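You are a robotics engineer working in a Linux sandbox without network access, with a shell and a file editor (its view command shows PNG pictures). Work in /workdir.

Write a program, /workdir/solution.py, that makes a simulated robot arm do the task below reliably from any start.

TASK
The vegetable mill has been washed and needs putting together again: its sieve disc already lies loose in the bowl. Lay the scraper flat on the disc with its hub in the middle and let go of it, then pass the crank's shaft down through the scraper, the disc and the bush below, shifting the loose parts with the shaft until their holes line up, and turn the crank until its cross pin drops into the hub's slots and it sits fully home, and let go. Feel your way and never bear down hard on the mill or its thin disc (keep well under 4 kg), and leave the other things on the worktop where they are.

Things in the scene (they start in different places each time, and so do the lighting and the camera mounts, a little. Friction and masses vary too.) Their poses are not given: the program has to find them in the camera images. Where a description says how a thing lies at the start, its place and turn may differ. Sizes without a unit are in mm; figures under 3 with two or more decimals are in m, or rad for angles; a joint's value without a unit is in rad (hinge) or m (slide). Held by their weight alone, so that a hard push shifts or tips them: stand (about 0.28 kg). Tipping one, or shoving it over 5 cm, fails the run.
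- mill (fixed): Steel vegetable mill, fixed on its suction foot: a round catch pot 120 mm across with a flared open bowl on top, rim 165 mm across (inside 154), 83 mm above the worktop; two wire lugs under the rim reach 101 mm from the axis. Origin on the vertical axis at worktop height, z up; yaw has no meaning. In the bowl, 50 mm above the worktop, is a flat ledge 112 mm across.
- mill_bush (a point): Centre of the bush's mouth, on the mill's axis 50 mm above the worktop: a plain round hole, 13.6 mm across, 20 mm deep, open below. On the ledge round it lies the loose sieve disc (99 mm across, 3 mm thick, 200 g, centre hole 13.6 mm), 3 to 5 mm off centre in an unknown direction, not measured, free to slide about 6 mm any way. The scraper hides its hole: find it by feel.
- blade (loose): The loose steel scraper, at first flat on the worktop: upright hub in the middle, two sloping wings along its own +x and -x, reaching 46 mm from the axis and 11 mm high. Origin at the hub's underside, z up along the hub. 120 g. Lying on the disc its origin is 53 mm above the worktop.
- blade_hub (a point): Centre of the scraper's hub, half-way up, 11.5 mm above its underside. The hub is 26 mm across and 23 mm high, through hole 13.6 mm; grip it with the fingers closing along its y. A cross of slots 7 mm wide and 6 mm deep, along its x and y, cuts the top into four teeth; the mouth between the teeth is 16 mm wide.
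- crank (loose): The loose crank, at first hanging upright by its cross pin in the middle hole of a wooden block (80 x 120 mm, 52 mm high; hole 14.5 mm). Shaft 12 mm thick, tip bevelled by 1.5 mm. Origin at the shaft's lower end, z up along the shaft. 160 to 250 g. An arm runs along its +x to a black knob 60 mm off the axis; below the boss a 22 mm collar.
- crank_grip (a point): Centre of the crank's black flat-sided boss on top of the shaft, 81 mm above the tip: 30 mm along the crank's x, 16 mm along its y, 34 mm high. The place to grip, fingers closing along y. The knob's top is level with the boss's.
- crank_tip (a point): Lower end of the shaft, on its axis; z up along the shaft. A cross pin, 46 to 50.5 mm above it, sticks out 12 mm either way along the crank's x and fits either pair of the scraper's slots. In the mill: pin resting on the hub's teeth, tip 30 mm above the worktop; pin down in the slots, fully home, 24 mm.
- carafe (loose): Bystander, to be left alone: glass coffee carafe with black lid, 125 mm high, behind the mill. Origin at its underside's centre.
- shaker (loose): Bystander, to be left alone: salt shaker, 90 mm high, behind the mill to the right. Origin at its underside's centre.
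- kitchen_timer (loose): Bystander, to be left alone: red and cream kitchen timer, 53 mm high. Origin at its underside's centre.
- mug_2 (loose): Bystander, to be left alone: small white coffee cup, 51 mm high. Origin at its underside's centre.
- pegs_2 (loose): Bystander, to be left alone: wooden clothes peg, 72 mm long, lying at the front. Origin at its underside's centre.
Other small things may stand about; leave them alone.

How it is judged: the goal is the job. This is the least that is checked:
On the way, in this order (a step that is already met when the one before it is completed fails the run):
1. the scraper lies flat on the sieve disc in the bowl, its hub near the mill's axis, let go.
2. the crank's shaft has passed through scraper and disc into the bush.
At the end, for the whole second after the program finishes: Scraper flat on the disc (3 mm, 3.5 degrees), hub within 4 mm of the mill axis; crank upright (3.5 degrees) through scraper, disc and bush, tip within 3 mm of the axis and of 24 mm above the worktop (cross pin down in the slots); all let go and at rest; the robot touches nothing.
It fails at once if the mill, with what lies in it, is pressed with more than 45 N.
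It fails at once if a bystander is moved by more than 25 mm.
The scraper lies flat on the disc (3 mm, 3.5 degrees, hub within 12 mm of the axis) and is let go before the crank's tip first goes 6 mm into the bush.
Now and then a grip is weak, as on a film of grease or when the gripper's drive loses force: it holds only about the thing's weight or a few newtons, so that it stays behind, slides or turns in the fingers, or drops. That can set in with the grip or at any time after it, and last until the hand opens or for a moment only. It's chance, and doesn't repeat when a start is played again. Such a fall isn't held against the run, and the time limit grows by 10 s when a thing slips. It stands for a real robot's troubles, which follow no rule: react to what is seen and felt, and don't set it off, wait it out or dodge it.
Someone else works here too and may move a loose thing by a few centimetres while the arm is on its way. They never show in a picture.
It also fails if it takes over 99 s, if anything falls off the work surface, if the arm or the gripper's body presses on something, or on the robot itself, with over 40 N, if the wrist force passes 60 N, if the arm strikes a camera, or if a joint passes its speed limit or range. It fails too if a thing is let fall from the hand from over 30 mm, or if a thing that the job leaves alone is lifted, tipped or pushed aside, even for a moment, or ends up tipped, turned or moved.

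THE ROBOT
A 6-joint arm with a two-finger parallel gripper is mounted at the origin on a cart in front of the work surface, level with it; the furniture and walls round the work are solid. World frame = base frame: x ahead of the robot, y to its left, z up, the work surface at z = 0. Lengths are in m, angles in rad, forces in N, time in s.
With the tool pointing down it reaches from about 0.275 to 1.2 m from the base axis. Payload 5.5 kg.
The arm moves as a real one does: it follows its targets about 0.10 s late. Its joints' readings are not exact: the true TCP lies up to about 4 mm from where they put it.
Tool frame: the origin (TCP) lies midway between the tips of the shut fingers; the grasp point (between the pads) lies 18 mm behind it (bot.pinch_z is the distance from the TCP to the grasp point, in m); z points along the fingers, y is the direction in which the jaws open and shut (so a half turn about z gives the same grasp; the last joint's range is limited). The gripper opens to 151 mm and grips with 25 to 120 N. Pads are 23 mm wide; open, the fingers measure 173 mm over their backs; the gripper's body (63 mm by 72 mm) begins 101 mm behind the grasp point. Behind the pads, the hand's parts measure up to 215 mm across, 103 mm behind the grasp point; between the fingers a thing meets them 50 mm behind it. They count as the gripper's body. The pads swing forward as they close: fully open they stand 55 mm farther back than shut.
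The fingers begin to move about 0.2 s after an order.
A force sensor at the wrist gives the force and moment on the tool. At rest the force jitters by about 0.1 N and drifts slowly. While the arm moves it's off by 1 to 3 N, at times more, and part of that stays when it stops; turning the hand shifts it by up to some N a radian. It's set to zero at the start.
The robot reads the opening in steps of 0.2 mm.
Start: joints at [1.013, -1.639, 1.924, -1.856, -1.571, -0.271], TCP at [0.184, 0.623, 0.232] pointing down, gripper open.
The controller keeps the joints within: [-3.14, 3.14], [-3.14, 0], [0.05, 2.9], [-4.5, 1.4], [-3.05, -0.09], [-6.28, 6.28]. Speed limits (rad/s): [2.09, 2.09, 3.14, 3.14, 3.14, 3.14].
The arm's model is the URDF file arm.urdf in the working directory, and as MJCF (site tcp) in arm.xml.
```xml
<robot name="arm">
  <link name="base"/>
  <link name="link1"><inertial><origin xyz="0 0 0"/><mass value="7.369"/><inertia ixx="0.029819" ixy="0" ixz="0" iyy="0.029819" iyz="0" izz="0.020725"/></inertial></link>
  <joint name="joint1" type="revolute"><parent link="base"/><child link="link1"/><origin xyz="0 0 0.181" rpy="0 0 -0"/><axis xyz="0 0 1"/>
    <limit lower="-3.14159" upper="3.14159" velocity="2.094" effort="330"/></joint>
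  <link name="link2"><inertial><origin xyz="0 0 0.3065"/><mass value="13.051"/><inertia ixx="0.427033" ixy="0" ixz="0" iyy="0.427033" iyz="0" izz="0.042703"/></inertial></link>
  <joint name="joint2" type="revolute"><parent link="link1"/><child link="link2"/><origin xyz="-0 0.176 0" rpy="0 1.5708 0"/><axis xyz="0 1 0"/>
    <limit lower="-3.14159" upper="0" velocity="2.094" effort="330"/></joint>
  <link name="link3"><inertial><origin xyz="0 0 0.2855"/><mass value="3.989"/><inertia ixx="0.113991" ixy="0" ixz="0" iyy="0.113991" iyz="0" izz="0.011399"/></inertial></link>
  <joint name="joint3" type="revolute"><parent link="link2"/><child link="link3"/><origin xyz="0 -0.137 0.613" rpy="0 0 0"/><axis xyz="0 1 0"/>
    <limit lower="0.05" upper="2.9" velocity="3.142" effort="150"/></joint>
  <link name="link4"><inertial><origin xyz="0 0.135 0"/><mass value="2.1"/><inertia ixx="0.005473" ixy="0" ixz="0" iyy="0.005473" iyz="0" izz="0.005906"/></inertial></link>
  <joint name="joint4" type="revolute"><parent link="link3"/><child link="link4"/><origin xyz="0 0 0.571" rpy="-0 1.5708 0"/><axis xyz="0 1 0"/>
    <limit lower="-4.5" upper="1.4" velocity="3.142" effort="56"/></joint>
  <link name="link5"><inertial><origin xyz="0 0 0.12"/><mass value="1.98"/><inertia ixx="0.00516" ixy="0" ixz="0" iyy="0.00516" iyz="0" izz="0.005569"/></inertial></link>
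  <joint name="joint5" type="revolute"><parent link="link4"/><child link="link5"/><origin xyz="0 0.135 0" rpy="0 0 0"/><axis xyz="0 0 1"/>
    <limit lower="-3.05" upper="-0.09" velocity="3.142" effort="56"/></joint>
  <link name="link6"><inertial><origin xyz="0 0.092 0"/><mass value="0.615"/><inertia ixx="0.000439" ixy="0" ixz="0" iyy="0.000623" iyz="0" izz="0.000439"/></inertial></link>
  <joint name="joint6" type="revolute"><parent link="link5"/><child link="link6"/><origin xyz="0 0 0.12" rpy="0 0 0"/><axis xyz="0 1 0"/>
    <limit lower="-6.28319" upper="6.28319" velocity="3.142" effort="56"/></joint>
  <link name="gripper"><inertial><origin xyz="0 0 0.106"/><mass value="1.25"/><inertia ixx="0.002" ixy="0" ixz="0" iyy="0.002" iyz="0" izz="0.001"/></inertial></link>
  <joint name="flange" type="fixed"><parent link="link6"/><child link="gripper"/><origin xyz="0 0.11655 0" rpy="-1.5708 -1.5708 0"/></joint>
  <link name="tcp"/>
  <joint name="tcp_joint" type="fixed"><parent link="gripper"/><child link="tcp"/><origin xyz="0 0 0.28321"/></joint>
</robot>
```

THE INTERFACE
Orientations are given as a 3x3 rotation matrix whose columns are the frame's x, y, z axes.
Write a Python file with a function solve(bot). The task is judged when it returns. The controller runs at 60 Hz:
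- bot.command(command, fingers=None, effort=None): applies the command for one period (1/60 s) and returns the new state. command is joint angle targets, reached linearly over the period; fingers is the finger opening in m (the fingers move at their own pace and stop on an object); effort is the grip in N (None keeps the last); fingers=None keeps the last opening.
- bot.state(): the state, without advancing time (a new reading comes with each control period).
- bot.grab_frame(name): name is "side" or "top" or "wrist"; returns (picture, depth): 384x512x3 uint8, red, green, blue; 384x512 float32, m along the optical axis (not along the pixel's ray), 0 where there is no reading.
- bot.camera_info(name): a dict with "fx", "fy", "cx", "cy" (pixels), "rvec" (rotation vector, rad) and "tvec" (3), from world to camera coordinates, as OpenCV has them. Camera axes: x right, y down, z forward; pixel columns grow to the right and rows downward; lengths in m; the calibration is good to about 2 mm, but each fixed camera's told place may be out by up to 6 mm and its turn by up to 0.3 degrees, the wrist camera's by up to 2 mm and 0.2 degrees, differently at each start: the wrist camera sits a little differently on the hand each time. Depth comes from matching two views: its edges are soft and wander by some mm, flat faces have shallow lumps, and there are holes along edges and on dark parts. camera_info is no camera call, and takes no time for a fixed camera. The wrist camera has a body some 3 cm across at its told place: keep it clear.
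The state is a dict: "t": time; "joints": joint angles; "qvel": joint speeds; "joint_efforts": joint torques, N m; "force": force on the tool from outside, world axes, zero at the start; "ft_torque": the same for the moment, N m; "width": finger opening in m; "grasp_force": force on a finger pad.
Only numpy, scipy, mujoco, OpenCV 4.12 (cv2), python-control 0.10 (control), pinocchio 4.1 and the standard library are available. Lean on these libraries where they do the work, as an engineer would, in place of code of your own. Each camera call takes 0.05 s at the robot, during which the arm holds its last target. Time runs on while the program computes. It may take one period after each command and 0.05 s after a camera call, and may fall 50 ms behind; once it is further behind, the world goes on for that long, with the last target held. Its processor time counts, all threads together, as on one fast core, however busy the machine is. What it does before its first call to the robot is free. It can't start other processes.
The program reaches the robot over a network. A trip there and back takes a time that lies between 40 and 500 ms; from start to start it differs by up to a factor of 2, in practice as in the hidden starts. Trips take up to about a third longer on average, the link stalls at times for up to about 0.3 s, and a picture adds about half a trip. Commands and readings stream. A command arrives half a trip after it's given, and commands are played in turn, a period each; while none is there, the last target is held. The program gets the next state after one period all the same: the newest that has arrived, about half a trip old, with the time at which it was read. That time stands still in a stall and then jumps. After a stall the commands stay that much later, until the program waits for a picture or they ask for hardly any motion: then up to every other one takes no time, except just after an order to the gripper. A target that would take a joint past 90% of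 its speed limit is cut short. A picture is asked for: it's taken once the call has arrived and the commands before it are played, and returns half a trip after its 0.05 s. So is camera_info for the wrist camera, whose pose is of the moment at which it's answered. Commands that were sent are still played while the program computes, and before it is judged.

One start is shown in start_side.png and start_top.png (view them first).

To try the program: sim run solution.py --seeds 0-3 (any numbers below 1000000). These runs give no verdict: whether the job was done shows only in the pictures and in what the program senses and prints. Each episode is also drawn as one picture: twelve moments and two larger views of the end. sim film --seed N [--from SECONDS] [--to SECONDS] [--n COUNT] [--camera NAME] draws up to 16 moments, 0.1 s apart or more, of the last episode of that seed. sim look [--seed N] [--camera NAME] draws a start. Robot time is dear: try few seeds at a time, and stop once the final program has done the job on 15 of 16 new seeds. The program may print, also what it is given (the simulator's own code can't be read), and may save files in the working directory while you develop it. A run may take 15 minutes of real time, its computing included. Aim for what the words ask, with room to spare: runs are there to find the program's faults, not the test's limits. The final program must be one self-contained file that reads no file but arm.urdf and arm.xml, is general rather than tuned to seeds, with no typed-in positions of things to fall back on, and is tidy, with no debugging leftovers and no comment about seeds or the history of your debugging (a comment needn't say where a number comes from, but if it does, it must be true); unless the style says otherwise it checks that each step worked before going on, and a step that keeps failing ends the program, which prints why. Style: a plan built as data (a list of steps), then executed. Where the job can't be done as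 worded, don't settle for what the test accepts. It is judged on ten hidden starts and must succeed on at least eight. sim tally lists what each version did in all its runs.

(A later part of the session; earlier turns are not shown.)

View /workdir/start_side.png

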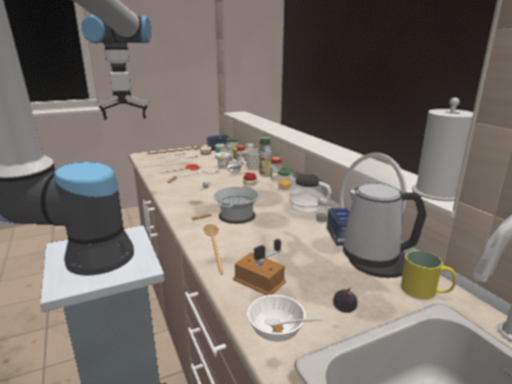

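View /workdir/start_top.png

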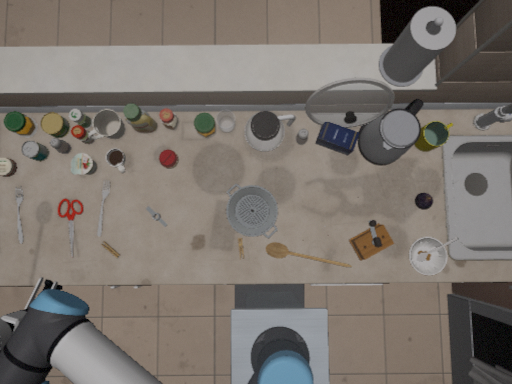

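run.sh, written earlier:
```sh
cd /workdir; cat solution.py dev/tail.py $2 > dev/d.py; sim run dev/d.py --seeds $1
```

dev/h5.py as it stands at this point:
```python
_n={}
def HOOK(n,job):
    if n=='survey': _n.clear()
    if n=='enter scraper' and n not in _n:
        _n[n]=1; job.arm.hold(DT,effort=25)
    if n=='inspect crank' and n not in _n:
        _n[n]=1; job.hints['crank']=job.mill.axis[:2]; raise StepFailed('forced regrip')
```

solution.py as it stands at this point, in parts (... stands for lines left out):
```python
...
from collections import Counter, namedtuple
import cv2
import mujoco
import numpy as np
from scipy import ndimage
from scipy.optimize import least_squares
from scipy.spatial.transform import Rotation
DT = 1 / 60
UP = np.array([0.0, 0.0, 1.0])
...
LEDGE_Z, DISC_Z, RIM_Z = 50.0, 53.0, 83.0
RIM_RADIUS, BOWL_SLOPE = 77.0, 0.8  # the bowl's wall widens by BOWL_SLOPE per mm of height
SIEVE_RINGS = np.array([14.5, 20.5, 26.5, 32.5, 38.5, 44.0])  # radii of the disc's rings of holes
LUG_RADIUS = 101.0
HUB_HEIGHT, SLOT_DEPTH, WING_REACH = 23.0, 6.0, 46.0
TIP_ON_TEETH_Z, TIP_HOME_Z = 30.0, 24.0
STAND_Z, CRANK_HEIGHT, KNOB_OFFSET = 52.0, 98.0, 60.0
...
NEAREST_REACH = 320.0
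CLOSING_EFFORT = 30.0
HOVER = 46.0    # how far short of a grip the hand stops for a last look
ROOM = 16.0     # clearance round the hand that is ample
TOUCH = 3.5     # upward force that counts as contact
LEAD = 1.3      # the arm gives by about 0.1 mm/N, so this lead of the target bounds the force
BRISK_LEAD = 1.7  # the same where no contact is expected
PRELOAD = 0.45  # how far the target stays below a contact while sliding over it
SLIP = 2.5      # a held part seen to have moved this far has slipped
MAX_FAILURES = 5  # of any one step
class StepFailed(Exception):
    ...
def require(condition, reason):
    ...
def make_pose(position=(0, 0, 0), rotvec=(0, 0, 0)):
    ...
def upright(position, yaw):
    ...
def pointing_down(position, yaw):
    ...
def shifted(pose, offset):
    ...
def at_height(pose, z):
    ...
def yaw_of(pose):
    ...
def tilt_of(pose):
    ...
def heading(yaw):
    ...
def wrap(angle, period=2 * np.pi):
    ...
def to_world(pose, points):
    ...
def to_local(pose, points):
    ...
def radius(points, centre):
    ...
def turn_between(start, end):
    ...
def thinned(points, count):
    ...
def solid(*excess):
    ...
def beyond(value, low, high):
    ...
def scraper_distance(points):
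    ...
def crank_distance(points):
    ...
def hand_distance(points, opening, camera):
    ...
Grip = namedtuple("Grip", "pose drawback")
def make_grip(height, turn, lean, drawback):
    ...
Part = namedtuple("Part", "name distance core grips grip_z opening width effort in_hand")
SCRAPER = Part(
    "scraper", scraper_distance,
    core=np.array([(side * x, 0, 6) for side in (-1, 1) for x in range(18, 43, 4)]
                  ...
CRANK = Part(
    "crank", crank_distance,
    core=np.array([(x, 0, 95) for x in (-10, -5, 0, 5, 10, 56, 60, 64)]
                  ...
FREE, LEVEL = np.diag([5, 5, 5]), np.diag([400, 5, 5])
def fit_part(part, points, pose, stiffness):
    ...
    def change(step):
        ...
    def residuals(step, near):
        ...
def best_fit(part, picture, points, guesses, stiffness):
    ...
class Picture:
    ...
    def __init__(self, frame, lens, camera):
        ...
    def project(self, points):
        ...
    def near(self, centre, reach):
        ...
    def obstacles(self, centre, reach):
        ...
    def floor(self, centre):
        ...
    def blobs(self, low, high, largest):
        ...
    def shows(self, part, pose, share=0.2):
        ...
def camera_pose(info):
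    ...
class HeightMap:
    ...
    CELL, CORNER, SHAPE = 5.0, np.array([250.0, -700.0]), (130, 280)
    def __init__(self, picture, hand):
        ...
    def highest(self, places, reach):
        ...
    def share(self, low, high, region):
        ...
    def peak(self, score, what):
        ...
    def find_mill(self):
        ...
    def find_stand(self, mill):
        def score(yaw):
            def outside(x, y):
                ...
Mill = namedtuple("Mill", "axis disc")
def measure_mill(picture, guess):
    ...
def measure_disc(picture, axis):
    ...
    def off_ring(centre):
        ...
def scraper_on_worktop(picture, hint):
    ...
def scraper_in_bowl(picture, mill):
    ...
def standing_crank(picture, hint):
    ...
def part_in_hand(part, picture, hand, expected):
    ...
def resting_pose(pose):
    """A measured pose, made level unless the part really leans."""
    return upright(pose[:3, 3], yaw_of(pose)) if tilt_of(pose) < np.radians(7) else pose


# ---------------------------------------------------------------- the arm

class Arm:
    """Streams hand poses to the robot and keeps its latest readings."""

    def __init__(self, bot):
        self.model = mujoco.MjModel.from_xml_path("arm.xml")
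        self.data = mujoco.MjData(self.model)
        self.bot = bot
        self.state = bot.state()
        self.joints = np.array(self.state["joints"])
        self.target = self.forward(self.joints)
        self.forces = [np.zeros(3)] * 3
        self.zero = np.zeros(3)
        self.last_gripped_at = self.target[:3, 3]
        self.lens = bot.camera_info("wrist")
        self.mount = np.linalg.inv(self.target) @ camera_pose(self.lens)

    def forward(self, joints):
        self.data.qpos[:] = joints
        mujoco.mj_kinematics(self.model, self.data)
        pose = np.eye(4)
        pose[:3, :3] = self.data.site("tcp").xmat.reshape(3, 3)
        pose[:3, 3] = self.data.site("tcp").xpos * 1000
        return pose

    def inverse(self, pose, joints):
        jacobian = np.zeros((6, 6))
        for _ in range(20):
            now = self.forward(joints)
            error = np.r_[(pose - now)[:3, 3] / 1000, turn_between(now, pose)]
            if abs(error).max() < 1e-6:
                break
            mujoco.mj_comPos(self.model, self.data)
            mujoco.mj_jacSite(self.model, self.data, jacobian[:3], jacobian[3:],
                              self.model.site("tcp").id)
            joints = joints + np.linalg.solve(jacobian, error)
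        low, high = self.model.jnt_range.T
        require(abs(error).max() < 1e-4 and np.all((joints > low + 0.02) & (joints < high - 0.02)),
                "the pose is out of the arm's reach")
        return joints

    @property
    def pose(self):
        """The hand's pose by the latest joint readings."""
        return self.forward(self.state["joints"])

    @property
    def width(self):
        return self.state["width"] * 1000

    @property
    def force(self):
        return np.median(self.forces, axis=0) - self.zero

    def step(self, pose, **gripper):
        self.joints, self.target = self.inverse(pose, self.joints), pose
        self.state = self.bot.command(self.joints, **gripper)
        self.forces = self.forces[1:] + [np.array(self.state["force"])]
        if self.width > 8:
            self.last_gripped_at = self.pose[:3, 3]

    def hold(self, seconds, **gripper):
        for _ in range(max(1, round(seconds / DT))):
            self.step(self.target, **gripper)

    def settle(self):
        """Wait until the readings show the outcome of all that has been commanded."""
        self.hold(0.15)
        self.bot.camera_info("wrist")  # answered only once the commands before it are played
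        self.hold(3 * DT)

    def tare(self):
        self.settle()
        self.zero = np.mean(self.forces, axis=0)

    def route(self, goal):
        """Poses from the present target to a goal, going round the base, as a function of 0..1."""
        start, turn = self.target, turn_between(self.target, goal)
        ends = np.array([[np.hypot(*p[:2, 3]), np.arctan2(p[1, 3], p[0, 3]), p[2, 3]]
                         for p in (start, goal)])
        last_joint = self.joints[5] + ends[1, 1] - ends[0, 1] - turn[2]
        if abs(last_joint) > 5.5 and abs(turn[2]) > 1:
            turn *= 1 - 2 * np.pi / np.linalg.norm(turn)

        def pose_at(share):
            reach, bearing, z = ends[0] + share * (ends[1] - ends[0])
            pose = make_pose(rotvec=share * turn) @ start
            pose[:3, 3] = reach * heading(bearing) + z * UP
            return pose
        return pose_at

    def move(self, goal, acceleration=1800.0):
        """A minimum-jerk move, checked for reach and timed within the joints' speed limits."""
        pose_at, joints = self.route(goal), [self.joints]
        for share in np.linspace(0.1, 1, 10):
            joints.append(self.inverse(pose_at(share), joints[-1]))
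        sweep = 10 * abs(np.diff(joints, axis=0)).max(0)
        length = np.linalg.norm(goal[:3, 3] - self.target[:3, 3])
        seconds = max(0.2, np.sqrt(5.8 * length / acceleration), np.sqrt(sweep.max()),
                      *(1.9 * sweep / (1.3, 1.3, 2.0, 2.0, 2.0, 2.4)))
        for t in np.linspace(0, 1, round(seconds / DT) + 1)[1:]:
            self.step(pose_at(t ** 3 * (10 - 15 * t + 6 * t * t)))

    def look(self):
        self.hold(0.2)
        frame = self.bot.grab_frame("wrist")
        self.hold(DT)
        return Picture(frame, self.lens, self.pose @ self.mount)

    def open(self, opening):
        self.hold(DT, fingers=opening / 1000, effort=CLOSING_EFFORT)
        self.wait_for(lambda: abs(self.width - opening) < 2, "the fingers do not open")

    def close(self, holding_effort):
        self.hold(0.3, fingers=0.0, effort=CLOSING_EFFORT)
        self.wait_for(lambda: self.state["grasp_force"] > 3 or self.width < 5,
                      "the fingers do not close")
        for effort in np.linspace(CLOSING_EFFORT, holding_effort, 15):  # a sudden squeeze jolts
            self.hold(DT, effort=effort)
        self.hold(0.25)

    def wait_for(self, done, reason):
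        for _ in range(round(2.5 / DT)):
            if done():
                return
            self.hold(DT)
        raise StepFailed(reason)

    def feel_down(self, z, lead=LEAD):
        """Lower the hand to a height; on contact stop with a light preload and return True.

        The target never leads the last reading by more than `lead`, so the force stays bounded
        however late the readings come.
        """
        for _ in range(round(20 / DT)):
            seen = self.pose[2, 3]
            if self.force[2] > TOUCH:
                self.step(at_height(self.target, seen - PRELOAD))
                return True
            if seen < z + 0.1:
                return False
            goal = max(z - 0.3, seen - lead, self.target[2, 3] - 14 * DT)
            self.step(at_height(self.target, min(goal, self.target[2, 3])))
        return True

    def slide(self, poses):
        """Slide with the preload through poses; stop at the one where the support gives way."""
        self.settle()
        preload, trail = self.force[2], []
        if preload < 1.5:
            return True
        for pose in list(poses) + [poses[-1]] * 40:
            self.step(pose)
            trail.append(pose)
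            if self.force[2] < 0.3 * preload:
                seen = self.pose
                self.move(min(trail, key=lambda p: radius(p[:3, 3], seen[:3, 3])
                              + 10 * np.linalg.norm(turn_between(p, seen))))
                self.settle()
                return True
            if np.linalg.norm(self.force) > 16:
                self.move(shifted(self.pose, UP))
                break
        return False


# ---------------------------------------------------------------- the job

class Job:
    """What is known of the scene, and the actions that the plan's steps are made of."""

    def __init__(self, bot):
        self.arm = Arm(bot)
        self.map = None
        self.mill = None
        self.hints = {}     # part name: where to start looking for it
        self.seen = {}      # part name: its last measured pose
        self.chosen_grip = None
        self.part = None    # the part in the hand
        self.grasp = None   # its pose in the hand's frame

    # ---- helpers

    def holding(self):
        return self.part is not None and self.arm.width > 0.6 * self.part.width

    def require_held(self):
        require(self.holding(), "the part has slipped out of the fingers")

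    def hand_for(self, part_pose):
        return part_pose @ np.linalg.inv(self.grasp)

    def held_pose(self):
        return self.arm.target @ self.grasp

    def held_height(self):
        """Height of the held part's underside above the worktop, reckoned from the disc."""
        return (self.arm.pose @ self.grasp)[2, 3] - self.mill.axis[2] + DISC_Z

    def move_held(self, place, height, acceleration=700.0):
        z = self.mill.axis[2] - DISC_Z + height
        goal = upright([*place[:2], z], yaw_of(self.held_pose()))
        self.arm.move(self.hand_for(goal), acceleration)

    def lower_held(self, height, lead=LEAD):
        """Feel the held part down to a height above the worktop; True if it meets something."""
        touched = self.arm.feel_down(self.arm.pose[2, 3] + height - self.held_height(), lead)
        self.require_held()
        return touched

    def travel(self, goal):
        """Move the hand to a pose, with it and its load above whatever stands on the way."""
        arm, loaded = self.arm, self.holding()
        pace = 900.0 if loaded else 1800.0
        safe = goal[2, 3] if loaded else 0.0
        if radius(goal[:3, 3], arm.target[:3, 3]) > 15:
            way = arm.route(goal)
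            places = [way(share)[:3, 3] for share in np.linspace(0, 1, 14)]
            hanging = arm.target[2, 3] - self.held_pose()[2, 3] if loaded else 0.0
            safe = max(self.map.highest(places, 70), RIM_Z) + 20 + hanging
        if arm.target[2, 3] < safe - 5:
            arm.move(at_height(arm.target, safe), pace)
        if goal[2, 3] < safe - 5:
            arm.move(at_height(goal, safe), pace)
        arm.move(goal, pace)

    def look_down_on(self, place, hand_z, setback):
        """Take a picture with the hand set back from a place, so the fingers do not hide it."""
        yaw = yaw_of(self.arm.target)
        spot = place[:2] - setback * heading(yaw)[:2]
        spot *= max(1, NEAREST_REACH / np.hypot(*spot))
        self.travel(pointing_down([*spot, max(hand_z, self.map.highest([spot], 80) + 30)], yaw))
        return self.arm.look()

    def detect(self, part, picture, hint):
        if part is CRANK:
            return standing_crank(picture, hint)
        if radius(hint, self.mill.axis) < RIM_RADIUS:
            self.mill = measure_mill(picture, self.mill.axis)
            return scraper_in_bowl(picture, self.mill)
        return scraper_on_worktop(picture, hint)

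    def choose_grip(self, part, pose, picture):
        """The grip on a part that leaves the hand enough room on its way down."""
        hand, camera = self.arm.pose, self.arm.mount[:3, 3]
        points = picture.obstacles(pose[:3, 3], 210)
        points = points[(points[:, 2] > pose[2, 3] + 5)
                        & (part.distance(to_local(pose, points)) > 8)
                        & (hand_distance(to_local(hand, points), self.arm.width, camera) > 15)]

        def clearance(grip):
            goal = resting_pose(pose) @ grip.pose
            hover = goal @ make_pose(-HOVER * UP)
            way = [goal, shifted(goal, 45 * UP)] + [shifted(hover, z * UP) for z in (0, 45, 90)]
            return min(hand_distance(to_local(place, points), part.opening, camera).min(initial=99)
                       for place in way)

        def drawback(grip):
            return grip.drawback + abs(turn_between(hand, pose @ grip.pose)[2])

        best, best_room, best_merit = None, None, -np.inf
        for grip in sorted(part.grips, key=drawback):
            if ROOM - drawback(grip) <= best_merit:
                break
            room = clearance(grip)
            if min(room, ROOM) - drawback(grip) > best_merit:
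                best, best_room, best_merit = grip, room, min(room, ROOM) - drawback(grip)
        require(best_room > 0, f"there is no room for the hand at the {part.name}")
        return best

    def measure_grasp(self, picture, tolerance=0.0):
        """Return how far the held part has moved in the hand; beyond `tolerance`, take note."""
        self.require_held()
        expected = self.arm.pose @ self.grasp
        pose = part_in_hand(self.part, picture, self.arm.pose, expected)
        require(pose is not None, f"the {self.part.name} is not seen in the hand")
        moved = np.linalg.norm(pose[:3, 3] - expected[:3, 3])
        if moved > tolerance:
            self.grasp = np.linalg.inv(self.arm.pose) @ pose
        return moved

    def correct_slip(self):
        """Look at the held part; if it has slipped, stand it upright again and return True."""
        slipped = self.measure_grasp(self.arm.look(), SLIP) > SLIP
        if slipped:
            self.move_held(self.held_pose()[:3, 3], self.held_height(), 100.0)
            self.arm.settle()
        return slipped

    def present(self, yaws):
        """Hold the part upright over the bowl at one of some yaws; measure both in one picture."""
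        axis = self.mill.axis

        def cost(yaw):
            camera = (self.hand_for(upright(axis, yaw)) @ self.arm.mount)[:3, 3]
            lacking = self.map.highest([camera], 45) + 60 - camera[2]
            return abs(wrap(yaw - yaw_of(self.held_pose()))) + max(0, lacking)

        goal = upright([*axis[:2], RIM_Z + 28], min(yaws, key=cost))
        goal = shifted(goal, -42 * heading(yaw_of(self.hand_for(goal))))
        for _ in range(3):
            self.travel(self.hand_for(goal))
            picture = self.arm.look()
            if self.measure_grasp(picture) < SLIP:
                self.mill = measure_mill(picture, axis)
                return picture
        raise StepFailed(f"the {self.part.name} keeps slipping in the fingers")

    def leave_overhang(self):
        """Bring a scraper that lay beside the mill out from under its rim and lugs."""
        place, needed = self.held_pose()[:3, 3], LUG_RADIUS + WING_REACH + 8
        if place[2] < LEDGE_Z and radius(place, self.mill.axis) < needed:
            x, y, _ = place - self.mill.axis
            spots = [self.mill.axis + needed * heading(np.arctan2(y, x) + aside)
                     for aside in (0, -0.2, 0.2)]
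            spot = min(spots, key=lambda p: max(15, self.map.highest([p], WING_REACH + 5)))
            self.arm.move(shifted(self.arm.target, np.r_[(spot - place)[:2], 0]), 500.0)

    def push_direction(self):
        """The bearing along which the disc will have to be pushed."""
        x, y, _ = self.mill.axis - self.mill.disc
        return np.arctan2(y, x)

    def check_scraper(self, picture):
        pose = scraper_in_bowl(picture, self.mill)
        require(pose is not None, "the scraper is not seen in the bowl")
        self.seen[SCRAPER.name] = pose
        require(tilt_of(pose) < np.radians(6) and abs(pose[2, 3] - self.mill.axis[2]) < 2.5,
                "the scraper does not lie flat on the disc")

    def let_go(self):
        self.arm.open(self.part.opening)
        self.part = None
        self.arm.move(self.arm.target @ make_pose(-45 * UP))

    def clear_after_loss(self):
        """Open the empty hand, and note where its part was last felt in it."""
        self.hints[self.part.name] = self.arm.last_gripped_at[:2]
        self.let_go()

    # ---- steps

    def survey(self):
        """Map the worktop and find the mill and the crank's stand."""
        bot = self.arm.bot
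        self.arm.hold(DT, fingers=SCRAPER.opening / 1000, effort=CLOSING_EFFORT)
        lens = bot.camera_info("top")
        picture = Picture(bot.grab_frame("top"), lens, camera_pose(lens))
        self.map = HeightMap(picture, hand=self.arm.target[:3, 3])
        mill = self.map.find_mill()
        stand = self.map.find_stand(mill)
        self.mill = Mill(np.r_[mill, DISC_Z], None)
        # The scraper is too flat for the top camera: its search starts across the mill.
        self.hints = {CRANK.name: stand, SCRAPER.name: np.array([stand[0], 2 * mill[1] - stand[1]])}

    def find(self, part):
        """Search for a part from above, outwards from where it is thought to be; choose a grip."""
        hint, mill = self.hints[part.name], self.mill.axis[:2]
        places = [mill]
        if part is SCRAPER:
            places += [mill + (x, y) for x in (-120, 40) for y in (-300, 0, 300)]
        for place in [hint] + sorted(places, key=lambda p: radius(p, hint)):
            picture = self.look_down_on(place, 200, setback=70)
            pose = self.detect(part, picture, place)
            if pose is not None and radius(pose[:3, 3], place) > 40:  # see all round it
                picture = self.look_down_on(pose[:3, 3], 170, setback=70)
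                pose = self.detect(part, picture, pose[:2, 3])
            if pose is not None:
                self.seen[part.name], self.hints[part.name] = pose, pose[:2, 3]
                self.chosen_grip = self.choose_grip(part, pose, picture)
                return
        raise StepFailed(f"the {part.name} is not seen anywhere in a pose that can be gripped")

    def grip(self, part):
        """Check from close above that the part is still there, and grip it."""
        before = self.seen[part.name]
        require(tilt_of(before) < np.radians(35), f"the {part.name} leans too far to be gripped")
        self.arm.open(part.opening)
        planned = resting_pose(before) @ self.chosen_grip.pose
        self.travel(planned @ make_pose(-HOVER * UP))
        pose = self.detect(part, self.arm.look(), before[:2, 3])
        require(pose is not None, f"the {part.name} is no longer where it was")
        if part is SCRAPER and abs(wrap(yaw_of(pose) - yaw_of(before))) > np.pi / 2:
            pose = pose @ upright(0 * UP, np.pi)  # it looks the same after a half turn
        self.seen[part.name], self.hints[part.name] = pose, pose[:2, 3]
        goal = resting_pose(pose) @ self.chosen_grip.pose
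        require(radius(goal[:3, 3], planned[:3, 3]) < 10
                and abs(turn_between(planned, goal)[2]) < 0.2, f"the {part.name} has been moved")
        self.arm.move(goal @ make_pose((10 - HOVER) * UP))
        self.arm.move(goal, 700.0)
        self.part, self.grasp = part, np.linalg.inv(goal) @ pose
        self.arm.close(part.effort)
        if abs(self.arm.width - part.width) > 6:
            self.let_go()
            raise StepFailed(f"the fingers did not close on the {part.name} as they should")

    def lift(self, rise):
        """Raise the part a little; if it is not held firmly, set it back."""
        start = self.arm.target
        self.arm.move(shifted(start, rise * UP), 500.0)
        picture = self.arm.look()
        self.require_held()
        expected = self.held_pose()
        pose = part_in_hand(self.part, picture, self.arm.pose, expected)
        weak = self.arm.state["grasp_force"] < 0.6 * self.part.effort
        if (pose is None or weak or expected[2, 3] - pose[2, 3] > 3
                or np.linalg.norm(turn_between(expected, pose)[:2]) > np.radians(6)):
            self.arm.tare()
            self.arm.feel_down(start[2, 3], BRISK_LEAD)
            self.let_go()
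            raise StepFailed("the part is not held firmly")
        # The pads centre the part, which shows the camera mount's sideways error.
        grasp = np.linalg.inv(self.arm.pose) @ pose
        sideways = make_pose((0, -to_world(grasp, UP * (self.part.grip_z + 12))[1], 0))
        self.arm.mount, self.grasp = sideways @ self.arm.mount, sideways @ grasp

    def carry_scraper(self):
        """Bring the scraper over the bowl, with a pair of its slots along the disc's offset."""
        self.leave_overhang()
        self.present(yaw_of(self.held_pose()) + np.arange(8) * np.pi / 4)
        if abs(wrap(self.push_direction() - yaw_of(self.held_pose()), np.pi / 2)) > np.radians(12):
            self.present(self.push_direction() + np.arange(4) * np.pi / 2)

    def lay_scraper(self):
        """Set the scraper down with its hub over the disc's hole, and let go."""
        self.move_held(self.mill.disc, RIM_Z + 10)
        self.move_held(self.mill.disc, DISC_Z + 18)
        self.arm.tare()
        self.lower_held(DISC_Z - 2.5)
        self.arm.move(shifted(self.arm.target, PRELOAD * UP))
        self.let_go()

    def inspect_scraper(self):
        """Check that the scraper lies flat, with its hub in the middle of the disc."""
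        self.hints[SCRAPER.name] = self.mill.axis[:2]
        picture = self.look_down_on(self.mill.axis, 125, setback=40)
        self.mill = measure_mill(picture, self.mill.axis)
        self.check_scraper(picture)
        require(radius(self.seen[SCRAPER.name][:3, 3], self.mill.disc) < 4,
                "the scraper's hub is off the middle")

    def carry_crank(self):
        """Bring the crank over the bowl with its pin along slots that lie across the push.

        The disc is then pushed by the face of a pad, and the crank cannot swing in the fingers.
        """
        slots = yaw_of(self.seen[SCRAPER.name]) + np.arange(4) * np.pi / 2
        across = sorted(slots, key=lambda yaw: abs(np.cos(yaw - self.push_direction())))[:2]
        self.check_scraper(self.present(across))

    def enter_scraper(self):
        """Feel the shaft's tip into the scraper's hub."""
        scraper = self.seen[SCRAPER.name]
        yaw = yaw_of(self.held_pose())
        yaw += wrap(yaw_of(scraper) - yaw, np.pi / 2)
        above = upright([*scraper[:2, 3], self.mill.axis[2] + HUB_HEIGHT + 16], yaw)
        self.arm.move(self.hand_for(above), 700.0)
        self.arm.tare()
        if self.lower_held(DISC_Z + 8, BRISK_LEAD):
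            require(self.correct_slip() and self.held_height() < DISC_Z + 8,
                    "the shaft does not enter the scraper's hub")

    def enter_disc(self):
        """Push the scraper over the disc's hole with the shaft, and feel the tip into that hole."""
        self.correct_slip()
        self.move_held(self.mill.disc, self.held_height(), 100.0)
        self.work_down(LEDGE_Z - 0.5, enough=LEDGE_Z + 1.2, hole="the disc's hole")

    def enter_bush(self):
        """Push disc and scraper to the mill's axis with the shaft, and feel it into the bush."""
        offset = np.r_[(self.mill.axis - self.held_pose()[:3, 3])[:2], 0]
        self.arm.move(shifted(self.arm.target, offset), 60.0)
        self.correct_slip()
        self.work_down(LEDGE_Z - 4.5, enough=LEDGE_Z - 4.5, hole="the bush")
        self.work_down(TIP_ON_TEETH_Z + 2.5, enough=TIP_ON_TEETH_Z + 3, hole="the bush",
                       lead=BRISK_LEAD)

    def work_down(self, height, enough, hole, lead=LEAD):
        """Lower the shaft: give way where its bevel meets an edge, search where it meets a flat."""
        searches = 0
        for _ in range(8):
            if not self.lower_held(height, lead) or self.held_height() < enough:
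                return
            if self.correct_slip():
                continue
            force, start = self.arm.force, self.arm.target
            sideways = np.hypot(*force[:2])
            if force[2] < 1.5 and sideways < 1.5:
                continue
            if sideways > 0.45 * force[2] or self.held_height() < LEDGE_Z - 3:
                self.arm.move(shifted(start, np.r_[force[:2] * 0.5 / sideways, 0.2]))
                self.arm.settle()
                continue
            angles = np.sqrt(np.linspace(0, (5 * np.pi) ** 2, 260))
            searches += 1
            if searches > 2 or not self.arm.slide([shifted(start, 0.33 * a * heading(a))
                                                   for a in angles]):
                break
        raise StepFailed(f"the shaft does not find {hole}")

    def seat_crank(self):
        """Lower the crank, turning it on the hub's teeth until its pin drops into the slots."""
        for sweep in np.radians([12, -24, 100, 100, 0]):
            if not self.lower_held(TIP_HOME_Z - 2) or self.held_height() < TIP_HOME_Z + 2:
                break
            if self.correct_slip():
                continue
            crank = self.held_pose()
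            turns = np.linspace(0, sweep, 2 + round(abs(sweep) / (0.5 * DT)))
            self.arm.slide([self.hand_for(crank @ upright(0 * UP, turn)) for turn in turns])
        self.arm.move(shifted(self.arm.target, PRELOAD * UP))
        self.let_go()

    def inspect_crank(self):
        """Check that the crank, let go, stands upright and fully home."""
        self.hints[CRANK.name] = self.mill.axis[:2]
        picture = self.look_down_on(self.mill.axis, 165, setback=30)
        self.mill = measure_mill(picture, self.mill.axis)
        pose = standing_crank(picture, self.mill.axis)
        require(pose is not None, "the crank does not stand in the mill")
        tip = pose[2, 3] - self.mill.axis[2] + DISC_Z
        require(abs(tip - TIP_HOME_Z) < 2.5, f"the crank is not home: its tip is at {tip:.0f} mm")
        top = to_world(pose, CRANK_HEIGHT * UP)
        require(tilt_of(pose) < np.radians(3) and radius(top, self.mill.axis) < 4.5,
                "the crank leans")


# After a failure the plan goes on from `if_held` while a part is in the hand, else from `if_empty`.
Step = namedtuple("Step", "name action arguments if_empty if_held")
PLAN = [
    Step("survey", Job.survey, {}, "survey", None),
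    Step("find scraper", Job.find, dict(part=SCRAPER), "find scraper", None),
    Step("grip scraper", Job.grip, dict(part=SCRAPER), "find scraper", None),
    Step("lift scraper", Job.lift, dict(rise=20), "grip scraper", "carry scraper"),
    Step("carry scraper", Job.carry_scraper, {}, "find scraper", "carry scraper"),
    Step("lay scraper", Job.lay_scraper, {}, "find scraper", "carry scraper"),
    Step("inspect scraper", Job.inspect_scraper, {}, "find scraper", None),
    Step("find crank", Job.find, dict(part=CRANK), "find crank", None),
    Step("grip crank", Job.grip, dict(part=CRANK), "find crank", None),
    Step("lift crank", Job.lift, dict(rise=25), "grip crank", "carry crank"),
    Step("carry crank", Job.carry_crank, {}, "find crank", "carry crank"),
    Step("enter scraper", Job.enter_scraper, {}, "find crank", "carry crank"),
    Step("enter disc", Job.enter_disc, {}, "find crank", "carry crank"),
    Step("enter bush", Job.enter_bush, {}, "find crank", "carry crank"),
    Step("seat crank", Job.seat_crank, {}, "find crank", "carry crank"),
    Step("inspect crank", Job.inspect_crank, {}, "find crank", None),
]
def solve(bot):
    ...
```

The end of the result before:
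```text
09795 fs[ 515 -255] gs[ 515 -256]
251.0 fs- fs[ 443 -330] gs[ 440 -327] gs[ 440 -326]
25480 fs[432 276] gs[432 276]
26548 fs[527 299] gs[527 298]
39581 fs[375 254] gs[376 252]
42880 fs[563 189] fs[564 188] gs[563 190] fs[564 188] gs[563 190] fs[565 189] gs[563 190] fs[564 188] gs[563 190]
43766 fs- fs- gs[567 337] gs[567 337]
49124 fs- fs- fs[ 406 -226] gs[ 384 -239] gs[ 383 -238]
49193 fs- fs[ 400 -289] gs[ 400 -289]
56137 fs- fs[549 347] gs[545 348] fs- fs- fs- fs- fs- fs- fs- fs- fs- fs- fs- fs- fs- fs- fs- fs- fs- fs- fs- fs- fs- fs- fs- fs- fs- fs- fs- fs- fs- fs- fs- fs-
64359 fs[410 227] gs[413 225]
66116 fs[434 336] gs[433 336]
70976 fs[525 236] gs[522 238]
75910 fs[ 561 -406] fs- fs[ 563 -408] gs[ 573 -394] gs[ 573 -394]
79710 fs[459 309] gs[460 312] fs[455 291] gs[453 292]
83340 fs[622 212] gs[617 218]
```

```bash
cd /workdir; python3 - <<'E'
s=open('/workdir/solution.py').read()
def rep(a,b,n=1):
    global s
    assert s.count(a)==n,a
    s=s.replace(a,b)
rep('''        places = [mill]
        if part is SCRAPER:
            places += [mill + (x, y) for x in (-120, 40) for y in (-300, 0, 300)]
        for place in [hint] + sorted(places, key=lambda p: radius(p, hint)):
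            picture = self.look_down_on(place, 200, setback=70)
''','''        places, yaw = [mill], yaw_of(self.arm.target)
        if part is SCRAPER:  # a row of pictures, each of which spans the worktop front to back
            places = [mill + (0, y) for y in np.arange(-3, 4) * 160]
            yaw = np.copysign(np.pi / 2, yaw)
        for place in [hint] + sorted(places, key=lambda p: radius(p, hint)):
            picture = self.look_down_on(place, 200, setback=70, yaw=yaw)
''')
rep("def look_down_on(self, place, hand_z, setback):","def look_down_on(self, place, hand_z, setback, yaw=None):")
rep('''        yaw = yaw_of(self.arm.target)
        spot =''','''        yaw = yaw_of(self.arm.target) if yaw is None else yaw
        spot =''')
rep('''            return scraper_in_bowl(picture, self.mill)
        return scraper_on_worktop''','''            pose = scraper_in_bowl(picture, self.mill)
            if pose is not None:
                return pose
        return scraper_on_worktop''')
open('/workdir/solution.py','w').write(s)
E
cat > dev/h6.py <<'E'
_n={}
def HOOK(n,job):
    if n=='survey': _n.clear()
    if n=='grip scraper' and n not in _n:
        _n[n]=1; job.chosen_grip=make_grip(14,90,20,0)
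    if n=='inspect scraper' and n not in _n:
        _n[n]=1; job.hints['scraper']=job.mill.axis[:2]; raise StepFailed('forced regrip')
E
bash dev/run.sh 103 | grep -v -E "crank|enter"; bash dev/run.sh 18 dev/h6.py
```

```text
seed 103: ran (50.93 s, 0.84 s of it while the program computed)
  peaks (forces smoothed over 0.04 s; joint_speed as a share of its limit): {'wrist_N': 17.59, 'joint_speed': 0.72}; upsets: ['blade was moved 18 mm at 1.6 s']
  printed:
      3.3 find scraper: [564.6 188.6   1.2] yaw -49.7 tilt 0.1 w 43.0 grip z 14.0 turn 135 lean -20 mill dist 119
      6.5 grip scraper: [563.2 189.5   2. ] yaw -47.7 tilt 0.5 w 24.1
    11.0 s, lift scraper: the part is not held firmly
     13.3 grip scraper: [563.5 189.5   1.9] yaw -48.1 tilt 0.3 w 20.8
     14.2 lift scraper: grasp [ 6.1 -0.3 13.1] [ -7.7  20.2 -46.8]
    18.7 s, carry scraper: the scraper keeps slipping in the fingers
     20.6 carry scraper: grasp [ 5.3 -1.  13.5] [ -7.8  19.5 -45.1] axis [482.2  92.2  54.7] disc [-0.7  4.4]
     25.9 lay scraper: 
     27.0 inspect scraper:  axis [482.1  91.7  54.4] disc [-0.6  4.5] scr-disc [ 0.  -0.1 -0.4] -80.3 2.0
    The mill is assembled after 49.5 s.
    rec 42880
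seed 103 drawn, picture: /workdir/pics/film_32_103.png
1 run
seed 18: ran (64.47 s, 1.67 s of it while the program computed)
  peaks (forces smoothed over 0.04 s; joint_speed as a share of its limit): {'wrist_N': 17.26, 'joint_speed': 0.67}; upsets: ['blade was moved 35 mm at 2.4 s']
  printed:
      0.1 survey: [467.5  92.5  53. ] {'crank': array([ 402.5, -212.5]), 'scraper': array([402.5, 397.5])}
      3.1 find scraper: [543.9 379.6   5.5] yaw 23.8 tilt 0.8 w 43.0 grip z 5.5 turn 0 lean 0 mill dist 297
      6.3 grip scraper: [543.1 380.5   3.6] yaw 23.1 tilt 0.4 w 16.4
      7.2 lift scraper: grasp [-4.3  0.1 13.5] [-16.6 -16.   89. ]
      9.7 carry scraper: grasp [-4.4 -0.  13.9] [-15.4 -14.6  88.2] axis [471.2  83.2  55.8] disc [-3.3 -2.3]
     14.6 lay scraper: 
    14.6 s, inspect scraper: forced regrip
     15.8 find scraper: [468.5  79.6  56.8] yaw 23.2 tilt 1.2 w 43.0 grip z 5.5 turn 0 lean 0 mill dist 5
     19.2 grip scraper: [466.2  82.   56.7] yaw 24.2 tilt 0.7 w 20.6
     20.1 lift scraper: grasp [-0.1  0.2  6.3] [-0.6  1.6  1.9]
     22.3 carry scraper: grasp [-0.   0.2  6.3] [-0.6  2.   2.1] axis [469.3  84.4  57.3] disc [-3.  -2.5]
     27.2 lay scraper: 
     27.9 inspect scraper:  axis [469.1  84.5  57.3] disc [-2.8 -2.5] scr-disc [ 0.3 -1.6 -0.5] -137.4 0.6
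     29.6 find crank: [ 401.3 -220.     9.9] yaw -61.4 tilt 0.1 w 43.0 grip z 67.0 turn 180 lean 0 mill dist 312
     33.2 grip crank: [ 402.6 -217.2    9.4] yaw -60.7 tilt 0.0 w 15.8
    38.3 s, lift crank: the part is not held firmly
     40.6 grip crank: [ 404.1 -216.6    9.3] yaw -61.3 tilt 0.2 w 15.4
    44.1 s, lift crank: the part is not held firmly
     46.4 grip crank: [ 407.2 -214.9    9.5] yaw -60.3 tilt 0.2 w 11.8
     47.3 lift crank: grasp [ 1.3 -0.1 68.1] [ 0.1  0.4 -0. ]
     50.0 carry crank: grasp [ 0.8  0.1 68.2] [ 0.1  0.1 -0. ] axis [472.6  85.4  57.4] disc [-3.5 -2.1] scr-disc [ 0.9 -1.9 -0.4] -138.2 2.1
     54.1 enter scraper: h 61.0 F [-0.2  0.5 -0.1]
     56.4 enter disc: h 49.5 F [-0.2  0.5  0.2]
     59.9 enter bush: h 32.5 F [-0.   1.6  2.3]
     62.3 seat crank: 
     63.0 inspect crank: disc [-0.5 -0.5]
    The mill is assembled after 63.0 s.
    rec 05576
seed 18 drawn, picture: /workdir/pics/film_33_18.png
1 run
```

```bash
cd /workdir; sed -i 's/if self.measure_grasp(picture) < SLIP:/if self.measure_grasp(picture) < 2 * SLIP:/' solution.py; sim run solution.py --seeds 200-207 | grep -v -E "printed|drawn"
```

```text
seed 200: ran (52.0 s, 0.96 s of it while the program computed)
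  peaks (forces smoothed over 0.04 s; joint_speed as a share of its limit): {'wrist_N': 14.14, 'joint_speed': 0.75}
    The mill is assembled after 50.6 s.
seed 201: ran (46.38 s, 1.32 s of it while the program computed)
  peaks (forces smoothed over 0.04 s; joint_speed as a share of its limit): {'wrist_N': 13.34, 'joint_speed': 0.74}
    The mill is assembled after 44.8 s.
seed 202: ran (42.34 s, 0.88 s of it while the program computed)
  peaks (forces smoothed over 0.04 s; joint_speed as a share of its limit): {'wrist_N': 14.7, 'joint_speed': 0.75}
    The mill is assembled after 40.8 s.
seed 203: ran (49.16 s, 1.71 s of it while the program computed)
  peaks (forces smoothed over 0.04 s; joint_speed as a share of its limit): {'wrist_N': 15.31, 'joint_speed': 0.74}; upsets: ['blade was moved 23 mm at 9.7 s']
    The mill is assembled after 47.5 s.
seed 204: ran (39.31 s, 0.77 s of it while the program computed)
  peaks (forces smoothed over 0.04 s; joint_speed as a share of its limit): {'wrist_N': 16.3, 'joint_speed': 0.67}
    The mill is assembled after 37.9 s.
seed 205: ran (51.35 s, 1.31 s of it while the program computed)
  peaks (forces smoothed over 0.04 s; joint_speed as a share of its limit): {'wrist_N': 13.41, 'joint_speed': 0.74}; upsets: ['blade was moved 21 mm at 12.3 s']
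    The mill is assembled after 49.9 s.
seed 206: ran (41.24 s, 0.75 s of it while the program computed)
  peaks (forces smoothed over 0.04 s; joint_speed as a share of its limit): {'wrist_N': 13.57, 'joint_speed': 0.74}; upsets: ['blade was moved 22 mm at 3.6 s']
    The mill is assembled after 39.8 s.
seed 207: ran (48.16 s, 1.16 s of it while the program computed)
  peaks (forces smoothed over 0.04 s; joint_speed as a share of its limit): {'wrist_N': 14.24, 'joint_speed': 0.75}; upsets: ['blade was moved 16 mm at 1.5 s']
    9.2 s, lift scraper: the part has slipped out of the fingers
    The mill is assembled after 46.7 s.
8 run
```

```bash
cd /workdir; sim run solution.py --seeds 208-215 | grep -v -E "printed|drawn"; python3 - <<'E'
import cv2,glob,numpy as np,os
ims=[]
for s in range(200,216):
    f=max(glob.glob(f'pics/film_*_{s}.png'),key=os.path.getmtime);a=cv2.imread(f)[675:1125,:600][50:330,150:430].copy();a=cv2.resize(a,None,fx=1.5,fy=1.5);cv2.putText(a,str(s),(5,22),0,.7,(0,255,255),2);ims.append(a)
cv2.imwrite('m.png',np.vstack([np.hstack(ims[i:i+4]) for i in range(0,16,4)]))
E
```

View /workdir/m.png

```text
seed 208: ran (42.93 s, 0.85 s of it while the program computed)
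  peaks (forces smoothed over 0.04 s; joint_speed as a share of its limit): {'wrist_N': 13.67, 'joint_speed': 0.61}
    The mill is assembled after 41.5 s.
seed 209: ran (41.88 s, 0.94 s of it while the program computed)
  peaks (forces smoothed over 0.04 s; joint_speed as a share of its limit): {'wrist_N': 16.47, 'joint_speed': 0.74}
    The mill is assembled after 40.5 s.
seed 210: ran (48.67 s, 1.1 s of it while the program computed)
  peaks (forces smoothed over 0.04 s; joint_speed as a share of its limit): {'wrist_N': 14.36, 'joint_speed': 0.74}; upsets: ['blade was moved 23 mm at 6.6 s']
    11.2 s, lift scraper: the part has slipped out of the fingers
    The mill is assembled after 47.2 s.
seed 211: ran (50.74 s, 1.57 s of it while the program computed)
  peaks (forces smoothed over 0.04 s; joint_speed as a share of its limit): {'wrist_N': 11.79, 'joint_speed': 0.74}; upsets: ['blade was moved 22 mm at 3.8 s']
    12.7 s, lift scraper: the part is not held firmly
    The mill is assembled after 49.1 s.
seed 212: ran (48.95 s, 1.34 s of it while the program computed)
  peaks (forces smoothed over 0.04 s; joint_speed as a share of its limit): {'wrist_N': 14.24, 'joint_speed': 0.6}
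    The mill is assembled after 47.5 s.
seed 213: ran (43.81 s, 0.88 s of it while the program computed)
  peaks (forces smoothed over 0.04 s; joint_speed as a share of its limit): {'wrist_N': 13.71, 'joint_speed': 0.75}
    The mill is assembled after 42.3 s.
seed 214: ran (43.76 s, 0.98 s of it while the program computed)
  peaks (forces smoothed over 0.04 s; joint_speed as a share of its limit): {'wrist_N': 18.87, 'joint_speed': 0.6}; upsets: ['blade was moved 24 mm at 1.6 s']
    The mill is assembled after 42.1 s.
seed 215: ran (42.42 s, 0.81 s of it while the program computed)
  peaks (forces smoothed over 0.04 s; joint_speed as a share of its limit): {'wrist_N': 14.25, 'joint_speed': 0.75}; upsets: ['blade was moved 25 mm at 2.7 s']
    The mill is assembled after 41.0 s.
8 run
```

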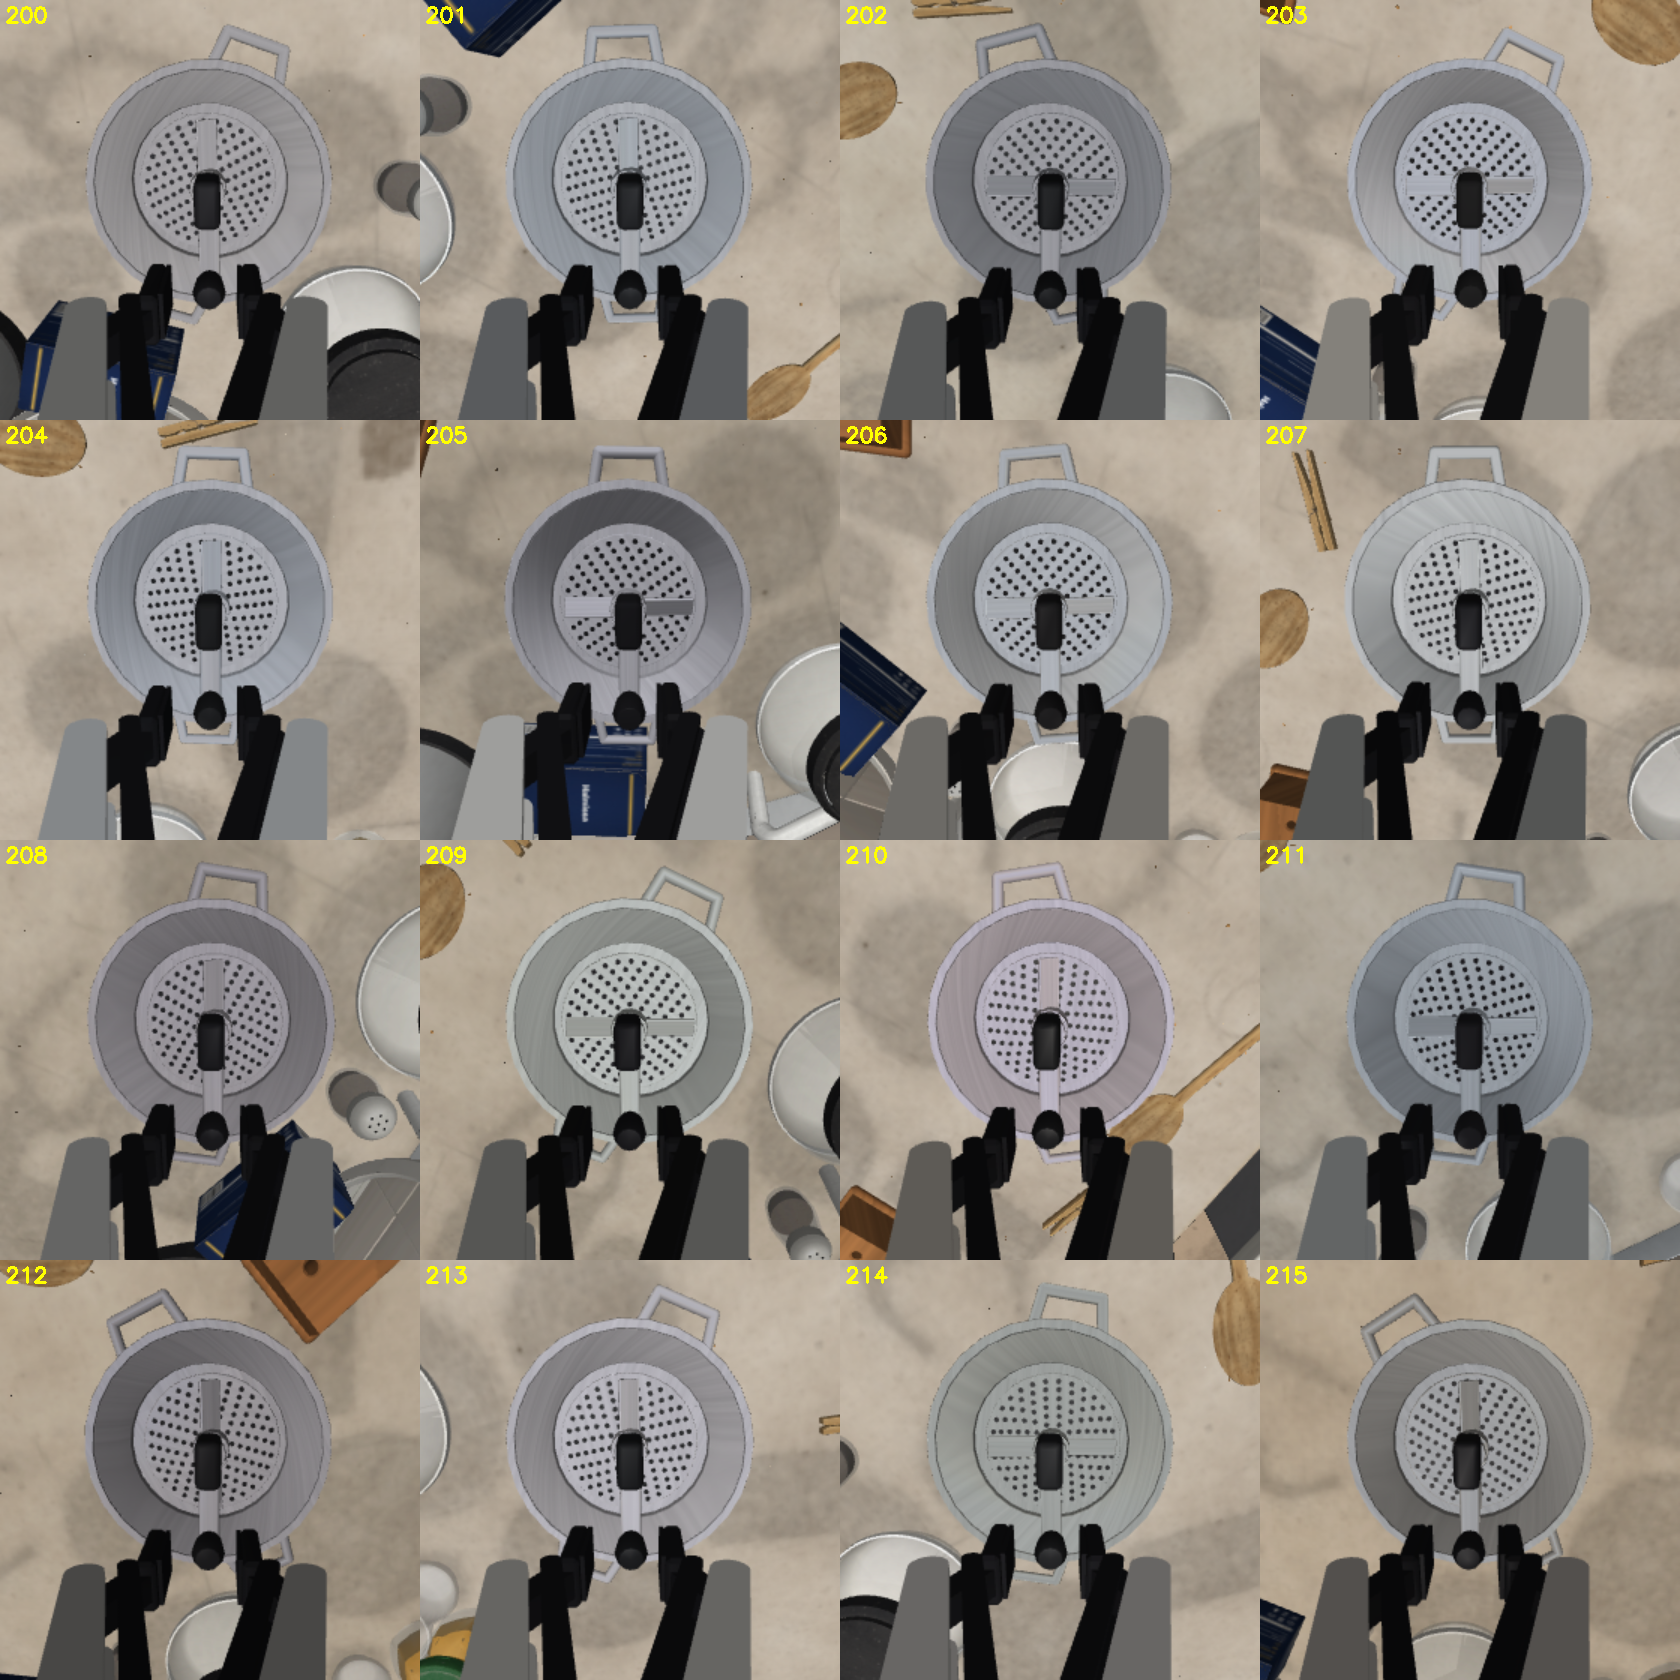

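```bash
cd /workdir; python3 - <<'E'
import re,ast
s=open('solution.py').read();t=ast.parse(s)
names={n.name for n in ast.walk(t) if isinstance(n,(ast.FunctionDef,ast.ClassDef))}|set(re.findall(r'\b[A-Z_]{3,}\b',s))
print('unused:',[n for n in names if len(re.findall(r'\b'+n+r'\b',s))<2]); print(re.findall(r'(?i)seed|debug|pickle',s))
E
sed -n 1,52p solution.py; sim tally | tail -20; rm -f m.png m2.png m3.png out.txt
```

```text
unused: ['BORDER_CONSTANT', 'MORPH_GRADIENT', 'CC_STAT_AREA', 'INTER_CUBIC', 'TCP', 'MORPH_CLOSE']
[]
"""Put a vegetable mill together: scraper onto the sieve disc, then the crank through both.

The fixed top camera only says where to look. Each part is measured with the wrist camera, once
before it is gripped and once in the hand, in the same picture as the mill, so that errors of the
camera mount and of the joint readings cancel. The last millimetres are done by feel.

The job is the list PLAN at the end of this file. Lengths are in mm, angles in rad, forces in N;
poses are 4x4 matrices in the world frame.
"""
from collections import Counter, namedtuple

import cv2
import mujoco
import numpy as np
from scipy import ndimage
from scipy.optimize import least_squares
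from scipy.spatial.transform import Rotation

DT = 1 / 60
UP = np.array([0.0, 0.0, 1.0])

# The mill and its parts. Names ending in _Z are heights above the worktop.
LEDGE_Z, DISC_Z, RIM_Z = 50.0, 53.0, 83.0
RIM_RADIUS, BOWL_SLOPE = 77.0, 0.8  # the bowl's wall widens by BOWL_SLOPE per mm of height
SIEVE_RINGS = np.array([14.5, 20.5, 26.5, 32.5, 38.5, 44.0])  # radii of the disc's rings of holes
LUG_RADIUS = 101.0
HUB_HEIGHT, SLOT_DEPTH, WING_REACH = 23.0, 6.0, 46.0
TIP_ON_TEETH_Z, TIP_HOME_Z = 30.0, 24.0
STAND_Z, CRANK_HEIGHT, KNOB_OFFSET = 52.0, 98.0, 60.0

# The hand.
NEAREST_REACH = 320.0
CLOSING_EFFORT = 30.0
HOVER = 46.0    # how far short of a grip the hand stops for a last look
ROOM = 16.0     # clearance round the hand that is ample
TOUCH = 3.5     # upward force that counts as contact
LEAD = 1.3      # the arm gives by about 0.1 mm/N, so this lead of the target bounds the force
BRISK_LEAD = 1.7  # the same where no contact is expected
PRELOAD = 0.45  # how far the target stays below a contact while sliding over it
SLIP = 2.5      # a held part seen to have moved this far has slipped

MAX_FAILURES = 5  # of any one step


class StepFailed(Exception):
    """A step's check did not pass."""


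def require(condition, reason):
    if not condition:
        raise StepFailed(reason)

versions 1-3: 3 runs
version 4, dev/d.py: 3 runs, on seeds 1-3; peak wrist force 24 N, highest fall 1 mm, largest shift of a thing to be left alone 4 mm
version 5, dev/d.py: 2 runs, on seeds 4-5; peak wrist force 14 N, highest fall 0 mm, largest shift of a thing to be left alone 5 mm
version 6, dev/d.py: 6 runs, on seeds 6-11; peak wrist force 18 N, highest fall 0 mm, largest shift of a thing to be left alone 4 mm
version 7, dev/d.py: 2 runs, on seeds 12-13; peak wrist force 14 N, highest fall 0 mm, largest shift of a thing to be left alone 5 mm
version 8, dev/d.py: 2 runs, on seeds 14-15; peak wrist force 13 N, highest fall 255 mm, largest shift of a thing to be left alone 10 mm
version 9, dev/d.py: 2 runs, on seeds 16-17; peak wrist force 15 N, highest fall 0 mm, largest shift of a thing to be left alone 0 mm
version 10, dev/d.py: 2 runs, on seeds 16-17; peak wrist force 15 N, highest fall 0 mm, largest shift of a thing to be left alone 4 mm
version 11, solution.py: 8 runs, on seeds 100-107; peak wrist force 106 N, highest fall 0 mm, largest shift of a thing to be left alone 4 mm
version 12, dev/d.py: 1 runs, on seeds 103; peak wrist force 16 N, highest fall 0 mm, largest shift of a thing to be left alone 3 mm
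version 13, dev/d.py: 1 runs, on seeds 103; peak wrist force 18 N, highest fall 0 mm, largest shift of a thing to be left alone 3 mm
version 14, dev/d.py: 1 runs, on seeds 18; peak wrist force 17 N, highest fall 0 mm, largest shift of a thing to be left alone 4 mm
version 15, solution.py as it stands: 16 runs, on seeds 200-215; peak wrist force 19 N, highest fall 0 mm, largest shift of a thing to be left alone 4 mm
```

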